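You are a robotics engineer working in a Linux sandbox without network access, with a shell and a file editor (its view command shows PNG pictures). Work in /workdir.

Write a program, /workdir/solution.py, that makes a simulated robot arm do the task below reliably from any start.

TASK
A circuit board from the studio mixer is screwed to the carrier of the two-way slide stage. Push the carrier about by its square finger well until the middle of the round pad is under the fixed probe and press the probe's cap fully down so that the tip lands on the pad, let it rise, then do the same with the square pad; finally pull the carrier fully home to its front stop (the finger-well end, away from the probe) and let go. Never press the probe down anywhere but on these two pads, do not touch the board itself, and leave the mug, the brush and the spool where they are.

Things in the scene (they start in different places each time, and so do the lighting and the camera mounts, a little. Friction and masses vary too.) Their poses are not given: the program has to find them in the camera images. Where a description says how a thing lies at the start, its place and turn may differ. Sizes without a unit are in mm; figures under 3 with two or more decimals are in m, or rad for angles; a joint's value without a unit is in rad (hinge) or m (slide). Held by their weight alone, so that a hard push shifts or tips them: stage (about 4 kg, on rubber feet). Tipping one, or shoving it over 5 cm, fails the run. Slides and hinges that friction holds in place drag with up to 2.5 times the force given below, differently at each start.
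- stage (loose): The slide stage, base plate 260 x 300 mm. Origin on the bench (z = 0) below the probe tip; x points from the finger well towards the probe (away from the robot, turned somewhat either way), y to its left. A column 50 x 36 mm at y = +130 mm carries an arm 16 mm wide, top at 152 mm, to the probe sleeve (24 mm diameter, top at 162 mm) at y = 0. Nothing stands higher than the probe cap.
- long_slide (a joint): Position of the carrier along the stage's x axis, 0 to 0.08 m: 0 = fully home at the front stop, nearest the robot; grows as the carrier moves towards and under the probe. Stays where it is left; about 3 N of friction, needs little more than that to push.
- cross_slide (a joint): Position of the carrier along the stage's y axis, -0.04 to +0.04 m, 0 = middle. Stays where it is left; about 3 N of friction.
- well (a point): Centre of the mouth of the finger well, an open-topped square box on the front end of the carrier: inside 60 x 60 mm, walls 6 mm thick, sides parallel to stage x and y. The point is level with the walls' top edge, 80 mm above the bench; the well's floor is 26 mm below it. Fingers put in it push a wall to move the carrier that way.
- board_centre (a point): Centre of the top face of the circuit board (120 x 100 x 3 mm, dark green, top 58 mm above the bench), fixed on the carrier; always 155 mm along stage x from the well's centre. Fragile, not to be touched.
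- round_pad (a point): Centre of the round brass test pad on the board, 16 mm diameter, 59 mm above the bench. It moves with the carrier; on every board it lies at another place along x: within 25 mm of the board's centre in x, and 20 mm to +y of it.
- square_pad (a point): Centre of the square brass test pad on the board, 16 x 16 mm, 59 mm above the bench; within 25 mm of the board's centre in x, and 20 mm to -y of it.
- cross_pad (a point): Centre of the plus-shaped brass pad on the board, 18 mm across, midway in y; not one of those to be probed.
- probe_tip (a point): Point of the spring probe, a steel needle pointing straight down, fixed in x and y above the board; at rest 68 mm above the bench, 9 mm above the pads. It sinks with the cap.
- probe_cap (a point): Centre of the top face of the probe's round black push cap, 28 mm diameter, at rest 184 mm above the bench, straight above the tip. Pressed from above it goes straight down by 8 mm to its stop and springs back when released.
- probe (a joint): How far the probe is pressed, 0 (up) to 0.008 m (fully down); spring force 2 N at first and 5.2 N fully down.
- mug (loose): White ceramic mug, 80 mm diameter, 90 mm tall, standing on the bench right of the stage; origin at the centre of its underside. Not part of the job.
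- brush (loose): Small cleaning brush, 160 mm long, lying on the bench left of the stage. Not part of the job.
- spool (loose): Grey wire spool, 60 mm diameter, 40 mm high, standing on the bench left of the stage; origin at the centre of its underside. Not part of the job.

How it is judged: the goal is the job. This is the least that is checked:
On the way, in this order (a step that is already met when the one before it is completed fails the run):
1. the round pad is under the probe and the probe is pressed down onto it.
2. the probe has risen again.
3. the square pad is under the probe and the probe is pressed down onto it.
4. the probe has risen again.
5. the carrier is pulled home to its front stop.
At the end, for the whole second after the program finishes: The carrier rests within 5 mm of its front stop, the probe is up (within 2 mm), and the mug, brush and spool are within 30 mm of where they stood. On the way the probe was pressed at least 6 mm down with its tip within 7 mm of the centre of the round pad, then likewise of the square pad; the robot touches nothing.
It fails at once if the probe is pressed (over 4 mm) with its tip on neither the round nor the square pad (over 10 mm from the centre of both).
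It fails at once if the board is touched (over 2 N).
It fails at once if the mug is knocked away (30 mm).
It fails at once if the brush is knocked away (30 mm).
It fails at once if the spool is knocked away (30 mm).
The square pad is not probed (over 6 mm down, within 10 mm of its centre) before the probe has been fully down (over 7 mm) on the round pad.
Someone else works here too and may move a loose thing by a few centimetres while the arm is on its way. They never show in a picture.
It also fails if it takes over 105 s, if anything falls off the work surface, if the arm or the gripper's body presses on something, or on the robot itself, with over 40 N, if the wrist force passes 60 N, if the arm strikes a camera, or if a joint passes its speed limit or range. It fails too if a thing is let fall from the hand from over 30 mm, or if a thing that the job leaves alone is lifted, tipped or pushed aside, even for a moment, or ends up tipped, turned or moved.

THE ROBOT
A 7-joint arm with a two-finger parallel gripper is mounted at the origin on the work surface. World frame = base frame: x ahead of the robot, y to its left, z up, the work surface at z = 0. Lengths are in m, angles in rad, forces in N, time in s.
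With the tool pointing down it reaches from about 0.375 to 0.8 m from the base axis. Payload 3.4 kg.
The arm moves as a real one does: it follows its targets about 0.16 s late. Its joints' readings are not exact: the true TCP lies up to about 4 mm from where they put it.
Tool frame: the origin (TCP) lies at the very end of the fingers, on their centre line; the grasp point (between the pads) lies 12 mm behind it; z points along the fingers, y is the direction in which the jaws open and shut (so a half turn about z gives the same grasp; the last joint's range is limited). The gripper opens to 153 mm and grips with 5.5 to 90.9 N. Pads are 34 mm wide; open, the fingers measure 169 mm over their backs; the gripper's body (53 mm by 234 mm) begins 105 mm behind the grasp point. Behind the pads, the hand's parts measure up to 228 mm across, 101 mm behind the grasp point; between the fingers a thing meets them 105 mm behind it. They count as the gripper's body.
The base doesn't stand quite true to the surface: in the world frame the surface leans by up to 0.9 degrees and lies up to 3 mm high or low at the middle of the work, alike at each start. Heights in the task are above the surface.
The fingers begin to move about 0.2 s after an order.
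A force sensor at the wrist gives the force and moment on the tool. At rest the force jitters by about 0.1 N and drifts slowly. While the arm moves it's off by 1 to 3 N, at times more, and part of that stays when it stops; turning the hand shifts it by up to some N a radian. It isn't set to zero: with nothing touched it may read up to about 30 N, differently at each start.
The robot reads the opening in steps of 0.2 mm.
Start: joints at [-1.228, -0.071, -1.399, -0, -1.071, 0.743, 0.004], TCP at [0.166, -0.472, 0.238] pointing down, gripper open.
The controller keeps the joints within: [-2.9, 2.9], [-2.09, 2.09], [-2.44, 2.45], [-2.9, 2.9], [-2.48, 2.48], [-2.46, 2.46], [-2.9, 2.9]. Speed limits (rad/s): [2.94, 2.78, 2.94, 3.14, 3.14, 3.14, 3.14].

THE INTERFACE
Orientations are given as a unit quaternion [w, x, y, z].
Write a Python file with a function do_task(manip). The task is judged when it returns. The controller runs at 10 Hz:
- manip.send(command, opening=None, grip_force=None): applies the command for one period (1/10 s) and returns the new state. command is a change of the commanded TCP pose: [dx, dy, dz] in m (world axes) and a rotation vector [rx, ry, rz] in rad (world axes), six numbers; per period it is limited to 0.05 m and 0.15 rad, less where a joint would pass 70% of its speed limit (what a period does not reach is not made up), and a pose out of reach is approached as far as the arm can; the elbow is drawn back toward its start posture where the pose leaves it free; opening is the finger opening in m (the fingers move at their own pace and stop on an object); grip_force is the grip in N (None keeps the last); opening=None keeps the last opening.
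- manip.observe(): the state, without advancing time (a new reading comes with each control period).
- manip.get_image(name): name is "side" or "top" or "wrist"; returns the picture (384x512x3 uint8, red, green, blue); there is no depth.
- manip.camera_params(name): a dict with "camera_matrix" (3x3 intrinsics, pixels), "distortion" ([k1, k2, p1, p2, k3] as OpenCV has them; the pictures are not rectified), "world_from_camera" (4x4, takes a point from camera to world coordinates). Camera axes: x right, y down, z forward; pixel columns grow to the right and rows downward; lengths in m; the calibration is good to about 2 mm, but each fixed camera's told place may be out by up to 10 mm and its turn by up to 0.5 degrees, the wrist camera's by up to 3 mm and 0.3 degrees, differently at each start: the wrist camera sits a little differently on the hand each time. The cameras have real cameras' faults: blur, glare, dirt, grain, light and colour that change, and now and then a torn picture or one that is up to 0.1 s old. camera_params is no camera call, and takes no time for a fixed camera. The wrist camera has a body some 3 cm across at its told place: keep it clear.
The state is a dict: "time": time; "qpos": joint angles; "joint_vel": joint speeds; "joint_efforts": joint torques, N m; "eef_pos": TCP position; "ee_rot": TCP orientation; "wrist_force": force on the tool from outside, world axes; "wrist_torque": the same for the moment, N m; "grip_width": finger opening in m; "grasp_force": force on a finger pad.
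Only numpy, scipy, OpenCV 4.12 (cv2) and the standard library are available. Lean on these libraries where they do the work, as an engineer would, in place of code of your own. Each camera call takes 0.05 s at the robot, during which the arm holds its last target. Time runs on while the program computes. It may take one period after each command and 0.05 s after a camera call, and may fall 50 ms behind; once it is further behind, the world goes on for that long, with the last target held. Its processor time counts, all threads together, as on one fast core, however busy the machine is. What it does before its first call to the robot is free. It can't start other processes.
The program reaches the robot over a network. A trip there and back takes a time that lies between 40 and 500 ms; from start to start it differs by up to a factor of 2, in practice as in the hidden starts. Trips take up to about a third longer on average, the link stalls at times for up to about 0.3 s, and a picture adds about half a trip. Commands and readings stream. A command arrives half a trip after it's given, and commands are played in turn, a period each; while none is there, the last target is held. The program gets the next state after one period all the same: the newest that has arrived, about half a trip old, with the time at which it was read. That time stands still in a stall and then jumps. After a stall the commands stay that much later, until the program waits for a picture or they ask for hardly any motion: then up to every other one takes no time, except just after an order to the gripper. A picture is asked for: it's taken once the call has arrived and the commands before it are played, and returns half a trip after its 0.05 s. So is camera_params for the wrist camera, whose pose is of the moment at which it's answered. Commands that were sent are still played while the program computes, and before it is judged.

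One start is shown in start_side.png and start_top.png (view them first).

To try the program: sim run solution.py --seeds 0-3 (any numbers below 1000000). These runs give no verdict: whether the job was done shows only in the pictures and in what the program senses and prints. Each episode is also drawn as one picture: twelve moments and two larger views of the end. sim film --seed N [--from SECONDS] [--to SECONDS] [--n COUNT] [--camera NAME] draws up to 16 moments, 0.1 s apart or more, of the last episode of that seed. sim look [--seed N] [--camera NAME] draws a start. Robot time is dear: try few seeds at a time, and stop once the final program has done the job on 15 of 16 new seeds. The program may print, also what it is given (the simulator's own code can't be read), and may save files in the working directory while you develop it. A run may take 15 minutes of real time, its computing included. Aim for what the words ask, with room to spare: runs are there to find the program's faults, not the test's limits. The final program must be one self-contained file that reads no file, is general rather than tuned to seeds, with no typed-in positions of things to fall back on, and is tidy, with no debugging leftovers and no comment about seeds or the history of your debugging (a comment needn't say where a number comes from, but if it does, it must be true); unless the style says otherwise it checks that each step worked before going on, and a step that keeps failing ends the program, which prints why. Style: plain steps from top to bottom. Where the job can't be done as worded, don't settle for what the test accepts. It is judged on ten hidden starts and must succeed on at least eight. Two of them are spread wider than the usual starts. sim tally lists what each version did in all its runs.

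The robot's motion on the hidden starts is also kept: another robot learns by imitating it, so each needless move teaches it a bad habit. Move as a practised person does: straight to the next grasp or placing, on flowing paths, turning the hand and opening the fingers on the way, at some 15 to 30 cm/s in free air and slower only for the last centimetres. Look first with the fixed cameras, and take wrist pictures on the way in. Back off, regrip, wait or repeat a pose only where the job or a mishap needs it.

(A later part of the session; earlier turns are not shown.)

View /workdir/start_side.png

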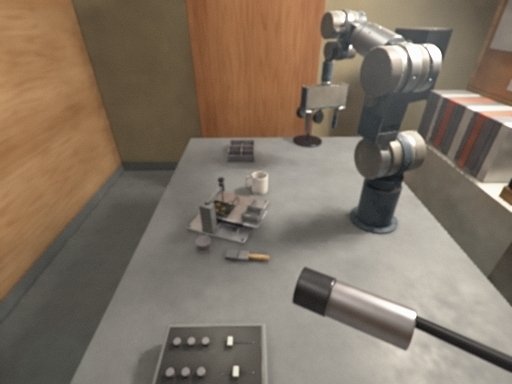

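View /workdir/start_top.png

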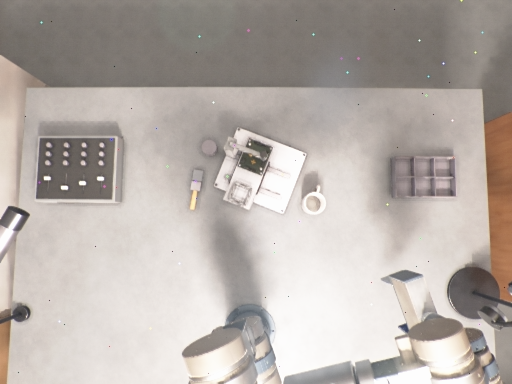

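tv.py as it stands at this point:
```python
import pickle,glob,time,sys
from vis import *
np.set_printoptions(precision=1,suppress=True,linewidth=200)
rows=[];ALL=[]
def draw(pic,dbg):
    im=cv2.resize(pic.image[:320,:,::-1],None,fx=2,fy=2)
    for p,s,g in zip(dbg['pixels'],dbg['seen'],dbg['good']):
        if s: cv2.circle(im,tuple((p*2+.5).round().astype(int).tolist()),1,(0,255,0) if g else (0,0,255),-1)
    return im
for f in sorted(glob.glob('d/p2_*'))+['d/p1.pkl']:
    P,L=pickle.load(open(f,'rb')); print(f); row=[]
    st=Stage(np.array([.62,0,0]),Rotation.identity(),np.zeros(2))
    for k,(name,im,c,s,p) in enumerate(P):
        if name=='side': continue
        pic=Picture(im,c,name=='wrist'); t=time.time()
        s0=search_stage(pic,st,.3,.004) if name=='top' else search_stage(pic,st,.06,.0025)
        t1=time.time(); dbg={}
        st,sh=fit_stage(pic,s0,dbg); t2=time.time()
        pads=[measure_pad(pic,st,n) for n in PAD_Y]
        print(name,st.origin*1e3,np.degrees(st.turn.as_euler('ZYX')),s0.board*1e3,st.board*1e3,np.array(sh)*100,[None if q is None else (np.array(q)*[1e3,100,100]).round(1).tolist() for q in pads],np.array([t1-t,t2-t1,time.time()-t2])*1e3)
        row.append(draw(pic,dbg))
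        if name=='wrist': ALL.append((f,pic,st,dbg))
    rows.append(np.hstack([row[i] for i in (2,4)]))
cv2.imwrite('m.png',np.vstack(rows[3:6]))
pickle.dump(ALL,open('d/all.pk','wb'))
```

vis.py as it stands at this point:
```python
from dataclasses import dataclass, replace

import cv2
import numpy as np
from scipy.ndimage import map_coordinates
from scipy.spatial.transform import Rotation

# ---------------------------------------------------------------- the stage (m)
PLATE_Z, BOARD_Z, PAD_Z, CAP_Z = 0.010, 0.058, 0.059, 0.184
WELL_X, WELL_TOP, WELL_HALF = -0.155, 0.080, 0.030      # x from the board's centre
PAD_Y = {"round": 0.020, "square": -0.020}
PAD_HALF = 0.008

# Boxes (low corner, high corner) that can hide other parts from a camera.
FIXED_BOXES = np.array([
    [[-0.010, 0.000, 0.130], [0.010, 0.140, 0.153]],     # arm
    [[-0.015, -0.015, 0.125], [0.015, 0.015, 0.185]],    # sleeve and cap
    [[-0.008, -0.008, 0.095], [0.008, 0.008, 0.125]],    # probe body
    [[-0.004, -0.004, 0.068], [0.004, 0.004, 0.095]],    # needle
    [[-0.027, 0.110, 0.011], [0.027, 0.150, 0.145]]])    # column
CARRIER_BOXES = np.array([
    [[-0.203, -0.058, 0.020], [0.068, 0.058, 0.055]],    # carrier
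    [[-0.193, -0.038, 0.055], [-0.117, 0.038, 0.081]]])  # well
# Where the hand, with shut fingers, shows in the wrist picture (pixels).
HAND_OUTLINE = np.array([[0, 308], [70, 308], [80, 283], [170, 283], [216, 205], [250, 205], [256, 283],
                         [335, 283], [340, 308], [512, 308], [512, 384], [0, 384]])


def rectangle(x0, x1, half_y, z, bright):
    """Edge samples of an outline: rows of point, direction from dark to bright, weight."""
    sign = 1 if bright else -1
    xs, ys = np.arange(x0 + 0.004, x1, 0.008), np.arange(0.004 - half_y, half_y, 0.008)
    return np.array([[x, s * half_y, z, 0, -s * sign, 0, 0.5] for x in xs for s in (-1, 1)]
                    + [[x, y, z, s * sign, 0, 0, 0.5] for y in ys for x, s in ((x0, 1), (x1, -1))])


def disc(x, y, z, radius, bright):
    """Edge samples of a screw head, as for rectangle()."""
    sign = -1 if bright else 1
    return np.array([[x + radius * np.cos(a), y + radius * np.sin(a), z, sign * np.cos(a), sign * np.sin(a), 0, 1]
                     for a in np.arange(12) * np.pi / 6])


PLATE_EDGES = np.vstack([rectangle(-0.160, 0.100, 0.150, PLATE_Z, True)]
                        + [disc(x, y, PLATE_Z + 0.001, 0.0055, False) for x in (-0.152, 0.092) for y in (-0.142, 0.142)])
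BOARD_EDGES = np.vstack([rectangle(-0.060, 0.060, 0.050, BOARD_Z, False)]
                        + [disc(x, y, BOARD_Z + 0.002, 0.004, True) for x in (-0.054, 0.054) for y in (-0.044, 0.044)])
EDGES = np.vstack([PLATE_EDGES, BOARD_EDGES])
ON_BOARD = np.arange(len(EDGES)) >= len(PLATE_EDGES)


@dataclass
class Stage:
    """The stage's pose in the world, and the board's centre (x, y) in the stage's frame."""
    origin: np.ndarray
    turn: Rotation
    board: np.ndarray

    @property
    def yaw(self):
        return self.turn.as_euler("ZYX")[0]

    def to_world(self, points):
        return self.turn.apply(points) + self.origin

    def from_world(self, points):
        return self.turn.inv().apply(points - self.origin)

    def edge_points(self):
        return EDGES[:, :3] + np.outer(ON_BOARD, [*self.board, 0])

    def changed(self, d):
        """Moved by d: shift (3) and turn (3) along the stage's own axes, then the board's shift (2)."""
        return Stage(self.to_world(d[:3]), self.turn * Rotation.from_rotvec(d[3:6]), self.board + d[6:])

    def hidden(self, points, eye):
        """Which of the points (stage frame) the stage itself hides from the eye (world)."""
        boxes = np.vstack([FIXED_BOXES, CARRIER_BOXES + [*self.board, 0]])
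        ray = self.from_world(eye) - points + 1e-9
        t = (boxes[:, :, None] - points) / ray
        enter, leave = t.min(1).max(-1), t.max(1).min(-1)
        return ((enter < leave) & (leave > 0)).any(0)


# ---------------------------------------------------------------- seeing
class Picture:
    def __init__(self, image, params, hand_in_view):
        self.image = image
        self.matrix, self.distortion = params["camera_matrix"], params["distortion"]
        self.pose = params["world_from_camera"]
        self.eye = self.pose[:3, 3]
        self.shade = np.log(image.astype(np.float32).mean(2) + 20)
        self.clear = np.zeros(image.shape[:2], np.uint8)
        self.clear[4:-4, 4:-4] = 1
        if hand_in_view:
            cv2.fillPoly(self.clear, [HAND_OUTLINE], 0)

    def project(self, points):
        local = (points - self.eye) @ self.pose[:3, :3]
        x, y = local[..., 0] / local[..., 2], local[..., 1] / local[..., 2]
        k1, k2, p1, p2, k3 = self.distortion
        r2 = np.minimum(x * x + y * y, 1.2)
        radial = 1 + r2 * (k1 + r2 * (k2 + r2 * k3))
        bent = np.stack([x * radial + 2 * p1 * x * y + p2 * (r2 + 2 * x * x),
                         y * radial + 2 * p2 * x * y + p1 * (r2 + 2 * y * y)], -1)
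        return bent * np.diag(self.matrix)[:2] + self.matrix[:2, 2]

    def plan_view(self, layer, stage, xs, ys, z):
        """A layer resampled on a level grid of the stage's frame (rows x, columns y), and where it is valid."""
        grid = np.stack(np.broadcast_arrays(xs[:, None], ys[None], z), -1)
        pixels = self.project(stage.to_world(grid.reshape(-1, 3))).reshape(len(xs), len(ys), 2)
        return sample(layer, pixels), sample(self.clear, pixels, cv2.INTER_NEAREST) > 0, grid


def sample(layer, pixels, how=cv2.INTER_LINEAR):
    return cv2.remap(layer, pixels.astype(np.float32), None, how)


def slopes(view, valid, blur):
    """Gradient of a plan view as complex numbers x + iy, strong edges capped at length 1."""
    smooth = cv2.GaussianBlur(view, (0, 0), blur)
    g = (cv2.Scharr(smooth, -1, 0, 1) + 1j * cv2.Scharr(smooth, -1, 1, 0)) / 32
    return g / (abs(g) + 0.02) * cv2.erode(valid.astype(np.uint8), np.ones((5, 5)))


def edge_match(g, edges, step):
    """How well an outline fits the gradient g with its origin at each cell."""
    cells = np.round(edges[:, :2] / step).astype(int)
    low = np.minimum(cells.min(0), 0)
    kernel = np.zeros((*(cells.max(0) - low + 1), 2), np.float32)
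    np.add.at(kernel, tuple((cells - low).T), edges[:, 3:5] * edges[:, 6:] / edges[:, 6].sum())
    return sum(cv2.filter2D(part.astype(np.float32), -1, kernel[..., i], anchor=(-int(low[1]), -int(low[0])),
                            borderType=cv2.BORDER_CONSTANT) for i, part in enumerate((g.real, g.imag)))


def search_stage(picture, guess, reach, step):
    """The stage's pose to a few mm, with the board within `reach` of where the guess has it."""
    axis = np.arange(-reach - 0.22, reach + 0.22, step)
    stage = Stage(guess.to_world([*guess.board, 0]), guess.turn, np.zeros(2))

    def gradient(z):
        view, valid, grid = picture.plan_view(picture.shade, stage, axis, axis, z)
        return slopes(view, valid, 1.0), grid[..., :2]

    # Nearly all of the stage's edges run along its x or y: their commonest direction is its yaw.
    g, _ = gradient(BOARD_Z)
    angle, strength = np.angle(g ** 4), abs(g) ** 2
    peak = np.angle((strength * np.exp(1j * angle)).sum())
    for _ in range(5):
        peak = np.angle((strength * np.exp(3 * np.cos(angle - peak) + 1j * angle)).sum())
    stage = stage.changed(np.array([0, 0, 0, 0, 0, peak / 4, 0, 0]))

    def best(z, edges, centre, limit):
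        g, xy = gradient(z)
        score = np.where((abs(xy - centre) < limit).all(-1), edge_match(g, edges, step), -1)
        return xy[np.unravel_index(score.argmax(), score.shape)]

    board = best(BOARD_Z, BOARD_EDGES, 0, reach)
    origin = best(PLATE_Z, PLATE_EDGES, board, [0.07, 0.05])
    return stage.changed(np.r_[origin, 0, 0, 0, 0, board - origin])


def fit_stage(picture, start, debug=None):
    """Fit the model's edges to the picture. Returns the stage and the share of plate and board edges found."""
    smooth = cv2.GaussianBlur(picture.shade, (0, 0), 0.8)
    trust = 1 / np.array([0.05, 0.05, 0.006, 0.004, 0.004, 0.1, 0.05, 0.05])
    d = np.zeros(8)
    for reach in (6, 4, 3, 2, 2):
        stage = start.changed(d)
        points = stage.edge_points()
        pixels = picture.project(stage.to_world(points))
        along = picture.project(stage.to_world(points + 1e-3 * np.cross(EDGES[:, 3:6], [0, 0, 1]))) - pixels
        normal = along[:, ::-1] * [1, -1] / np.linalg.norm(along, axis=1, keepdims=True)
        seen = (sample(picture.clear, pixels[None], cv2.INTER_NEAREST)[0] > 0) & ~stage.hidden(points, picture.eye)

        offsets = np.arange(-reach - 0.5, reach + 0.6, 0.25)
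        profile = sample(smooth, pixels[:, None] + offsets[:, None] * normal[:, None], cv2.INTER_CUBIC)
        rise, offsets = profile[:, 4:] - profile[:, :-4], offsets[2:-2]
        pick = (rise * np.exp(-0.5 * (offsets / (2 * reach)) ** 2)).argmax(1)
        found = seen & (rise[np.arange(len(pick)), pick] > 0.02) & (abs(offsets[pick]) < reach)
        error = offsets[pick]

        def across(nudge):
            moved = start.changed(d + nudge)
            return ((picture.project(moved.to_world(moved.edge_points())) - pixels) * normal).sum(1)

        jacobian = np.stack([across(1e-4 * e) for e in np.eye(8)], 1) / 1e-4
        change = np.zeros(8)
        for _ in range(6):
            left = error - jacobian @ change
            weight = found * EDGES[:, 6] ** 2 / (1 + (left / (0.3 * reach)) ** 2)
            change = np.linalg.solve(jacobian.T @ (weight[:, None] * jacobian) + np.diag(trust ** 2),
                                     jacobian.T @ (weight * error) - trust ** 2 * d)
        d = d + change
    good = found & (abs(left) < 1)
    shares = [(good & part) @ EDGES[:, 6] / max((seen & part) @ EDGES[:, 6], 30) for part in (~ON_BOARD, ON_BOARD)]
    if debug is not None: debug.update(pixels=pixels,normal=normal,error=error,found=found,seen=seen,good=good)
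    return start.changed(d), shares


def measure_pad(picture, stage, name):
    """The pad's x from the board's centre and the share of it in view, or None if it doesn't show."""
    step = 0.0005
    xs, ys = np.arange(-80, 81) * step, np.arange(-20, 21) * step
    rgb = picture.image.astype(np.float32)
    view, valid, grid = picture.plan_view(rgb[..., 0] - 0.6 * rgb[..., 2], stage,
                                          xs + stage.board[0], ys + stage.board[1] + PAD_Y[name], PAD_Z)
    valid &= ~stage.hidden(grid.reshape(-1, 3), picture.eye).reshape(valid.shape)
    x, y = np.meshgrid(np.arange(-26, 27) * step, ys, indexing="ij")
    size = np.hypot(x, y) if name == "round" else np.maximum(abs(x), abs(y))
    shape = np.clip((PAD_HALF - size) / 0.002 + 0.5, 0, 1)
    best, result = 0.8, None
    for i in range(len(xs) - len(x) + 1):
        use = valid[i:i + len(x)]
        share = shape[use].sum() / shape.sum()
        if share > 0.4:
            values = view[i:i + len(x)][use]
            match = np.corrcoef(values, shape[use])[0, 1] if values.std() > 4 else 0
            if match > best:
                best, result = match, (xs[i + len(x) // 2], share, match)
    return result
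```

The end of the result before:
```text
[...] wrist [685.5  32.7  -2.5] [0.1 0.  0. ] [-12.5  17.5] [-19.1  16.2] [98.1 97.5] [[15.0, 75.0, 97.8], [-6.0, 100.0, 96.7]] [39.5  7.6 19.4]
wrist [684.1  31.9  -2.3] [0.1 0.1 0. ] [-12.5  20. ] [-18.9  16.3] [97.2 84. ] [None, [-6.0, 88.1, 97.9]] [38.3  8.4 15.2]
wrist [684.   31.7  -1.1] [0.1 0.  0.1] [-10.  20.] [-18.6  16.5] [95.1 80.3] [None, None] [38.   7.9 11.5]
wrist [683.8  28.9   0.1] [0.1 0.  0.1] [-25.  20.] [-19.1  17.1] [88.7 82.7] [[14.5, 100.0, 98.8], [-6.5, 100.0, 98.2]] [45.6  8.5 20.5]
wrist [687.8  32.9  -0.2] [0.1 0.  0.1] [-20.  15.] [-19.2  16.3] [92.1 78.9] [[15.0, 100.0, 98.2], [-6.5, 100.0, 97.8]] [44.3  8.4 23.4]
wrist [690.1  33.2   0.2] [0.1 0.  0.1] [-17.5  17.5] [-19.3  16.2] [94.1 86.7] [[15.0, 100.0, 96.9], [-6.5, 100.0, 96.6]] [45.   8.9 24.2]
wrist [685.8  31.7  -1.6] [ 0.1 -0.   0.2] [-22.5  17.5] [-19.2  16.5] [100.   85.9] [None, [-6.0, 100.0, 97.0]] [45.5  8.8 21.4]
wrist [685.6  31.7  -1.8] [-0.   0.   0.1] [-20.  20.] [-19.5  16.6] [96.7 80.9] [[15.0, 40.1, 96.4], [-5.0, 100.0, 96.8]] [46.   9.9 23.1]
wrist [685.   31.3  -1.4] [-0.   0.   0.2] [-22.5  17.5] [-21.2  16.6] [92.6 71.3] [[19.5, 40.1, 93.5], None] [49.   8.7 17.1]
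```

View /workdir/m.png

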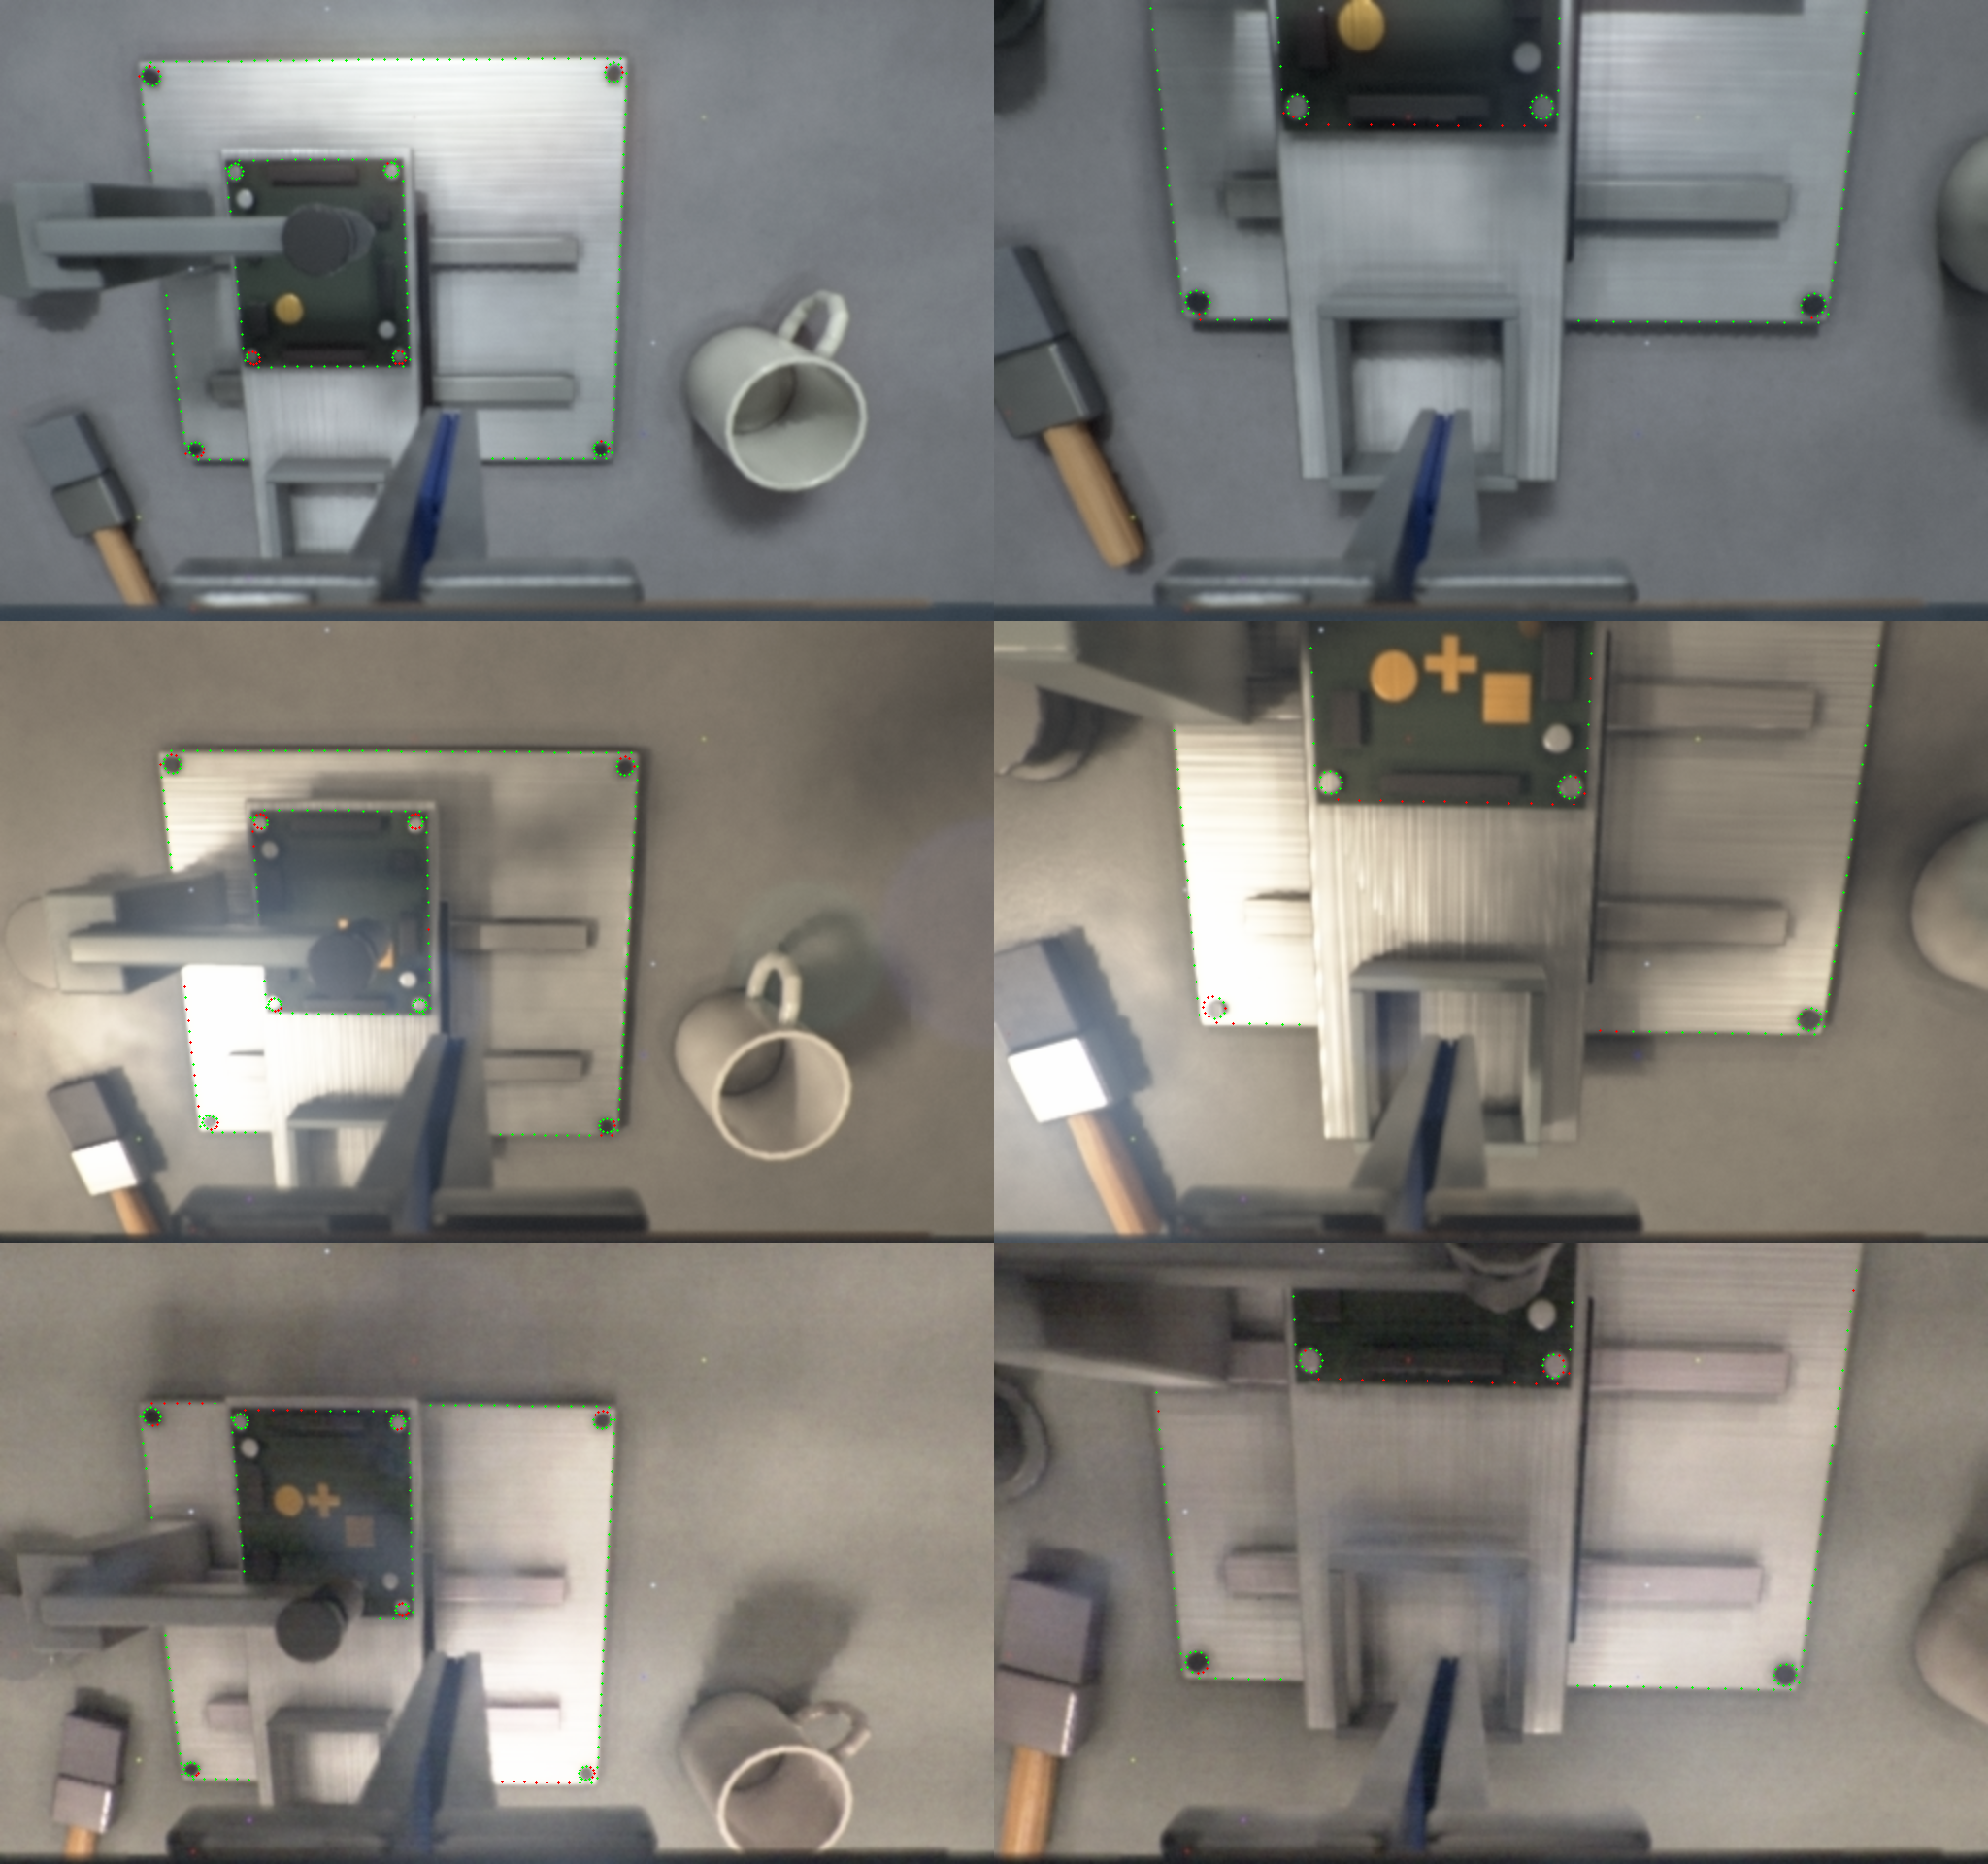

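```bash
cd /workdir; python3 - <<'E'
s=open('vis.py').read()
s=s.replace("smooth = cv2.GaussianBlur(picture.shade, (0, 0), 0.8)","smooth = cv2.GaussianBlur(picture.grey, (0, 0), 0.7)")
s=s.replace("self.shade = np.log(image.astype(np.float32).mean(2) + 20)","self.grey = image.astype(np.float32).mean(2)\n        self.shade = np.log(self.grey + 20)")
s=s.replace("rise, offsets = profile[:, 4:] - profile[:, :-4], offsets[2:-2]","rise = (profile[:, 4:] - profile[:, :-4]) / (profile.mean(1, keepdims=True) + 20)\n        offsets = offsets[2:-2]")
open('vis.py','w').write(s)
E
python3 tv.py >/dev/null
cat > cal.py <<'E'
import pickle,sys
from vis import *
from scipy.optimize import least_squares
from scipy.sparse import lil_matrix
np.set_printoptions(precision=2,suppress=True,linewidth=200)
ALL=pickle.load(open('d/all.pk','rb'))
G=dict(x0=-160,x1=100,hy=150,pz=10,sx0=-152,sx1=92,sy=142,sz=11,sr=5.2,oy=0,bx=53.5,by=44,bz=60,br=3.7,bhx=60,bhy=50,capr=14,ahx=8)
def model(v):
    g=type('g',(),{k:x/1e3 for k,x in zip(G,v)})
    def rect(x0,x1,hy,z,s,n,m):
        t=(np.arange(n)+.5)/n;u=(np.arange(m)+.5)/m
        return np.array([[x0+(x1-x0)*a,q*hy,z,0,-q*s,0,.5] for a in t for q in(-1,1)]+[[x,hy*(2*a-1),z,q*s,0,0,.5] for a in u for x,q in((x0,1),(x1,-1))])
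    pl=np.vstack([rect(g.x0,g.x1,g.hy,g.pz,1,30,30)]+[disc(x,y,g.sz,g.sr,False) for x in(g.sx0,g.sx1) for y in(-g.sy,g.sy)]); pl[:,1]+=g.oy
    cap=np.vstack([disc(0,0,.184,g.capr,False)]*2); arm=np.array([[s*g.ahx,y,.152,-s,0,0,.5] for s in(-1,1) for y in np.arange(.025,.1,.008)])
    bo=np.vstack([rect(-g.bhx,g.bhx,g.bhy,.058,-1,15,12)]+[disc(x,y,g.bz,g.br,True) for x in(-g.bx,g.bx) for y in(-g.by,g.by)])
    k=np.r_[np.zeros(len(pl)),np.ones(len(cap)),2*np.ones(len(arm)),3*np.ones(len(bo))]
    return np.vstack([pl,cap,arm,bo]),k
eps=sorted({a[0] for a in ALL}); n=len(G); N=len(ALL)
x=np.r_[list(G.values()),np.zeros(6*N),np.concatenate([np.median([a[2].board for a in ALL if a[0]==e],0)*1e3 for e in eps])]
def stg(x,i):
    a=ALL[i]; s=a[2].changed(np.r_[x[n+6*i:][:6]/1e3,0,0]); s.board=x[n+6*N+2*eps.index(a[0]):][:2]/1e3; return s
for it in range(3):
    E,k=model(x[:n]); obs=[]
    for i,(f,pic,_,_) in enumerate(ALL):
        s=stg(x,i); p=E[:,:3]+np.outer(k==3,[*s.board,0]); px=pic.project(s.to_world(p))
        al=pic.project(s.to_world(p+1e-3*np.cross(E[:,3:6],[0,0,1])))-px; nr=al[:,::-1]*[1,-1]/np.linalg.norm(al,axis=1,keepdims=True)
        seen=(sample(pic.clear,px[None],cv2.INTER_NEAREST)[0]>0)&(~s.hidden(p,pic.eye)|(k==1)|(k==2))
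        o=np.arange(-3.5,3.6,.125); pr=sample(cv2.GaussianBlur(pic.grey,(0,0),.7),px[:,None]+o[:,None]*nr[:,None],cv2.INTER_CUBIC)
        r=(pr[:,8:]-pr[:,:-8])/(pr.mean(1,keepdims=True)+20); o=o[4:-4]; r[(k==1)|(k==2)]=abs(r[(k==1)|(k==2)])
        pk=r.argmax(1); ok=seen&(r.max(1)>.03)&(abs(o[pk])<2.9); obs.append((ok,px+o[pk,None]*nr,nr))
    def f(x):
        E,k=model(x[:n]); R=[]
        for i,(ok,m,nr) in enumerate(obs):
            s=stg(x,i); p=E[:,:3]+np.outer(k==3,[*s.board,0])
            R.append(np.r_[(((ALL[i][1].project(s.to_world(p))-m)*nr).sum(1)*E[:,6])[ok],x[n+6*i:][:6]/20])
        f.l=[len(r) for r in R]
        return np.r_[np.concatenate(R),(x[2]-150)*5,(x[1]-x[0]-260)*5]
    r0=f(x); S=lil_matrix((len(r0),len(x))); S[:,:n]=1; c=np.r_[0,np.cumsum(f.l)]
    for i in range(N):
        S[c[i]:c[i+1],n+6*i:n+6*i+6]=1; j=n+6*N+2*eps.index(ALL[i][0]); S[c[i]:c[i+1],j:j+2]=1
    r=least_squares(f,x,jac_sparsity=S,loss='soft_l1',f_scale=.25,x_scale='jac',max_nfev=25); x=r.x
    print({k:round(float(v),1) for k,v in zip(G,x)},np.median(abs(r.fun)))
print(x[n+6*N:].reshape(-1,2))
print(np.array([np.degrees(stg(x,i).turn.as_euler('xyz')) for i in range(N)]).T)
E
python3 cal.py
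python3 - <<'E'
import pickle,numpy as np,glob
np.set_printoptions(precision=1,suppress=True)
P,L=pickle.load(open('d/p1.pkl','rb'))
for p,s in L[20:50]: print(round(s['time'],2),p*1e3,s['eef_pos']*1e3,s['wrist_force'],s['grip_width'])
print([(round(s['time'],1),s['grip_width']) for p,s in L[:22]])
E
```

```text
{'x0': -160.0, 'x1': 100.0, 'hy': 150.1, 'pz': 11.0, 'sx0': -151.4, 'sx1': 91.5, 'sy': 141.7, 'sz': 13.1, 'sr': 4.9, 'oy': 0.0, 'bx': 52.6, 'by': 44.4, 'bz': 61.1, 'br': 3.8, 'bhx': 60.5, 'bhy': 50.6, 'capr': 13.9, 'ahx': 7.2} 0.16305799148095274
{'x0': -160.0, 'x1': 99.9, 'hy': 150.1, 'pz': 10.9, 'sx0': -151.5, 'sx1': 91.4, 'sy': 141.7, 'sz': 13.0, 'sr': 5.0, 'oy': 0.0, 'bx': 52.6, 'by': 44.4, 'bz': 61.2, 'br': 3.9, 'bhx': 60.5, 'bhy': 50.6, 'capr': 13.9, 'ahx': 7.0} 0.15838008651557656
{'x0': -160.1, 'x1': 99.9, 'hy': 150.1, 'pz': 11.0, 'sx0': -151.5, 'sx1': 91.4, 'sy': 141.7, 'sz': 13.2, 'sr': 5.0, 'oy': -0.1, 'bx': 52.6, 'by': 44.4, 'bz': 61.2, 'br': 3.9, 'bhx': 60.5, 'bhy': 50.6, 'capr': 13.9, 'ahx': 6.9} 0.15055459774450505
[[-20.08  15.92]
 [-40.79  14.49]
 [-37.47  16.43]
 [  3.88  14.  ]
 [-21.07  32.65]
 [  3.1   27.61]
 [ 34.4   23.75]]
[[ -0.06  -0.09  -0.2   -0.14  -0.18  -0.32  -0.12  -0.09  -0.44   0.13  -0.3   -0.07  -0.19  -0.03  -0.19   0.32  -0.37  -0.16  -0.26  -0.31  -0.38   0.01  -0.68  -0.25  -0.01  -0.07  -0.43   0.42
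   -0.02  -0.16  -0.15  -0.11  -0.1   -0.12  -0.06  -0.25  -0.06  -0.1   -0.15  -0.14  -0.14   0.04  -0.05  -0.19  -0.24]
 [ -0.02   0.13   0.33  -0.9    0.51  -0.12  -0.16  -0.08   0.4   -1.28   0.59  -0.1   -0.07   0.01   0.3   -0.61   0.3   -0.01   0.31   0.38   0.69  -0.02   1.25   0.16   0.09  -0.02   0.04  -0.87
   -0.17  -0.03   0.27   0.3    0.05  -0.55   1.22   0.07   0.12   0.23   0.35  -0.06   0.14  -0.15   0.03   0.08  -0.09]
 [ 17.48  18.12  17.08  17.51  17.42  17.49 -10.82 -10.17 -11.17 -10.68 -10.71 -10.66 -18.68 -18.39 -19.03 -18.54 -18.51 -18.41   2.57   3.16   2.15   2.69   2.64   2.71 -32.27 -31.54 -32.66 -32.26
  -32.26 -32.03   2.51   3.01   1.99   2.37   2.31   2.23   0.18   0.15   0.03   0.16   0.17   0.16   0.18   0.04  -0.03]]
2.7 [420.4 -74.9 239.5] [ 366.  -159.6  239.7] [  4.  -10.6  -3.7] 0.0005430000000000001
2.8 [434.3 -53.4 239.6] [ 381.8 -134.8  239.9] [ 3.3 -9.1 -3. ] 0.0005430000000000001
2.88 [447.3 -33.2 239.6] [ 394.6 -114.7  240. ] [ 3.  -7.1 -4.8] 0.0005430000000000001
2.99 [459.2 -14.5 239.7] [410.7 -89.4 240.1] [ 2.3 -8.2 -5.9] 0.0005430000000000001
3.1 [470.    2.3 239.8] [426.1 -65.2 240.2] [ 3.9 -8.1 -6. ] 0.0005430000000000001
3.19 [479.5  17.1 239.8] [438.3 -45.9 240.3] [ 5.  -7.7 -7.1] 0.0005430000000000001
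3.28 [487.6  29.7 239.9] [449.8 -27.8 240.4] [ 4.7 -6.3 -6.3] 0.0005430000000000001
3.39 [494.2  39.9 239.9] [462.2  -8.2 240.5] [ 4.4 -7.9 -5.5] 0.0005430000000000001
3.49 [499.   47.4 240. ] [472.4   7.9 240.5] [ 3.7 -7.4 -6.7] 0.0005430000000000001
3.59 [502.   52.1 240. ] [481.4  21.9 240.6] [ 3.6 -6.3 -7.2] 0.0005430000000000001
3.7 [503.   53.7 240. ] [489.8  34.1 240.7] [ 3.6 -6.8 -6.6] 0.0005430000000000001
3.8 [503.   53.7 240. ] [495.8  42.6 240.7] [ 4.9 -6.3 -5.3] 0.0005430000000000001
3.88 [503.   53.7 240. ] [499.1  47.3 240.6] [ 3.4 -5.7 -6.2] 0.0005430000000000001
3.99 [503.   53.7 240. ] [501.9  51.5 240.6] [ 3.  -6.  -5.4] 0.0005430000000000001
4.08 [503.   53.7 240. ] [502.6  52.5 240.6] [ 3.5 -6.2 -5.4] 0.0005430000000000001
4.74 [503.   53.7 227.5] [503.1  53.2 240.7] [ 3.6 -6.5 -5.6] 0.0005430000000000001
4.8 [503.   53.7 200. ] [503.1  53.2 240.6] [ 3.5 -6.1 -5.5] 0.0005430000000000001
4.92 [503.   53.7 172.5] [503.5  53.3 240.2] [ 2.7 -6.3 -4.9] 0.0005430000000000001
5.03 [503.   53.7 160. ] [506.   53.5 232.6] [ 3.5 -7.1 -2.6] 0.0005430000000000001
5.14 [503.   53.7 160. ] [504.1  53.3 209.6] [ 3.7 -7.2 -4.6] 0.0005430000000000001
5.23 [503.   53.7 160. ] [503.2  53.2 190.3] [ 4.6 -4.4 -6.2] 0.0005430000000000001
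5.33 [503.   53.7 160. ] [501.5  53.  172. ] [ 2.2 -6.8 -5.9] 0.0005430000000000001
5.43 [503.   53.7 160. ] [499.6  52.8 160.5] [ 3.3 -6.7 -7.6] 0.0005430000000000001
6.07 [503.   53.7 150.6] [503.3  53.2 160.8] [ 3.3 -6.4 -5.2] 0.0005430000000000001
6.17 [503.   53.7 130. ] [503.2  53.2 160.8] [ 3.2 -6.5 -5.4] 0.0005430000000000001
6.25 [503.   53.7 109.4] [503.8  53.2 160.3] [ 3.2 -5.7 -4.1] 0.0005430000000000001
6.37 [503.   53.7 100. ] [504.7  53.3 154.7] [ 2.6 -6.2 -4.9] 0.0005430000000000001
6.46 [503.   53.7 100. ] [505.5  53.4 143.1] [ 4.  -6.5 -4.7] 0.0005430000000000001
6.53 [503.   53.7 100. ] [504.7  53.3 130.1] [ 4.5 -6.9 -4.6] 0.0005430000000000001
6.66 [503.   53.7 100. ] [499.5  52.8 105. ] [ 2.7 -7.3 -7.5] 0.0005430000000000001
[(0.7, 0.152945), (0.8, 0.152945), (0.9, 0.152945), (1.0, 0.15204), (1.1, 0.13575), (1.2, 0.11439200000000001), (1.3, 0.09412000000000001), (1.4, 0.075658), (1.5, 0.055205000000000004), (1.6, 0.029322), (1.7, 0.00543), (1.8, 0.0010860000000000002), (1.9, 0.0005430000000000001), (2.0, 0.0005430000000000001), (2.1, 0.0005430000000000001), (2.2, 0.0005430000000000001), (2.3, 0.0005430000000000001), (2.4, 0.0005430000000000001), (2.5, 0.0005430000000000001), (2.6, 0.0005430000000000001), (2.7, 0.0005430000000000001), (2.8, 0.0005430000000000001)]
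```

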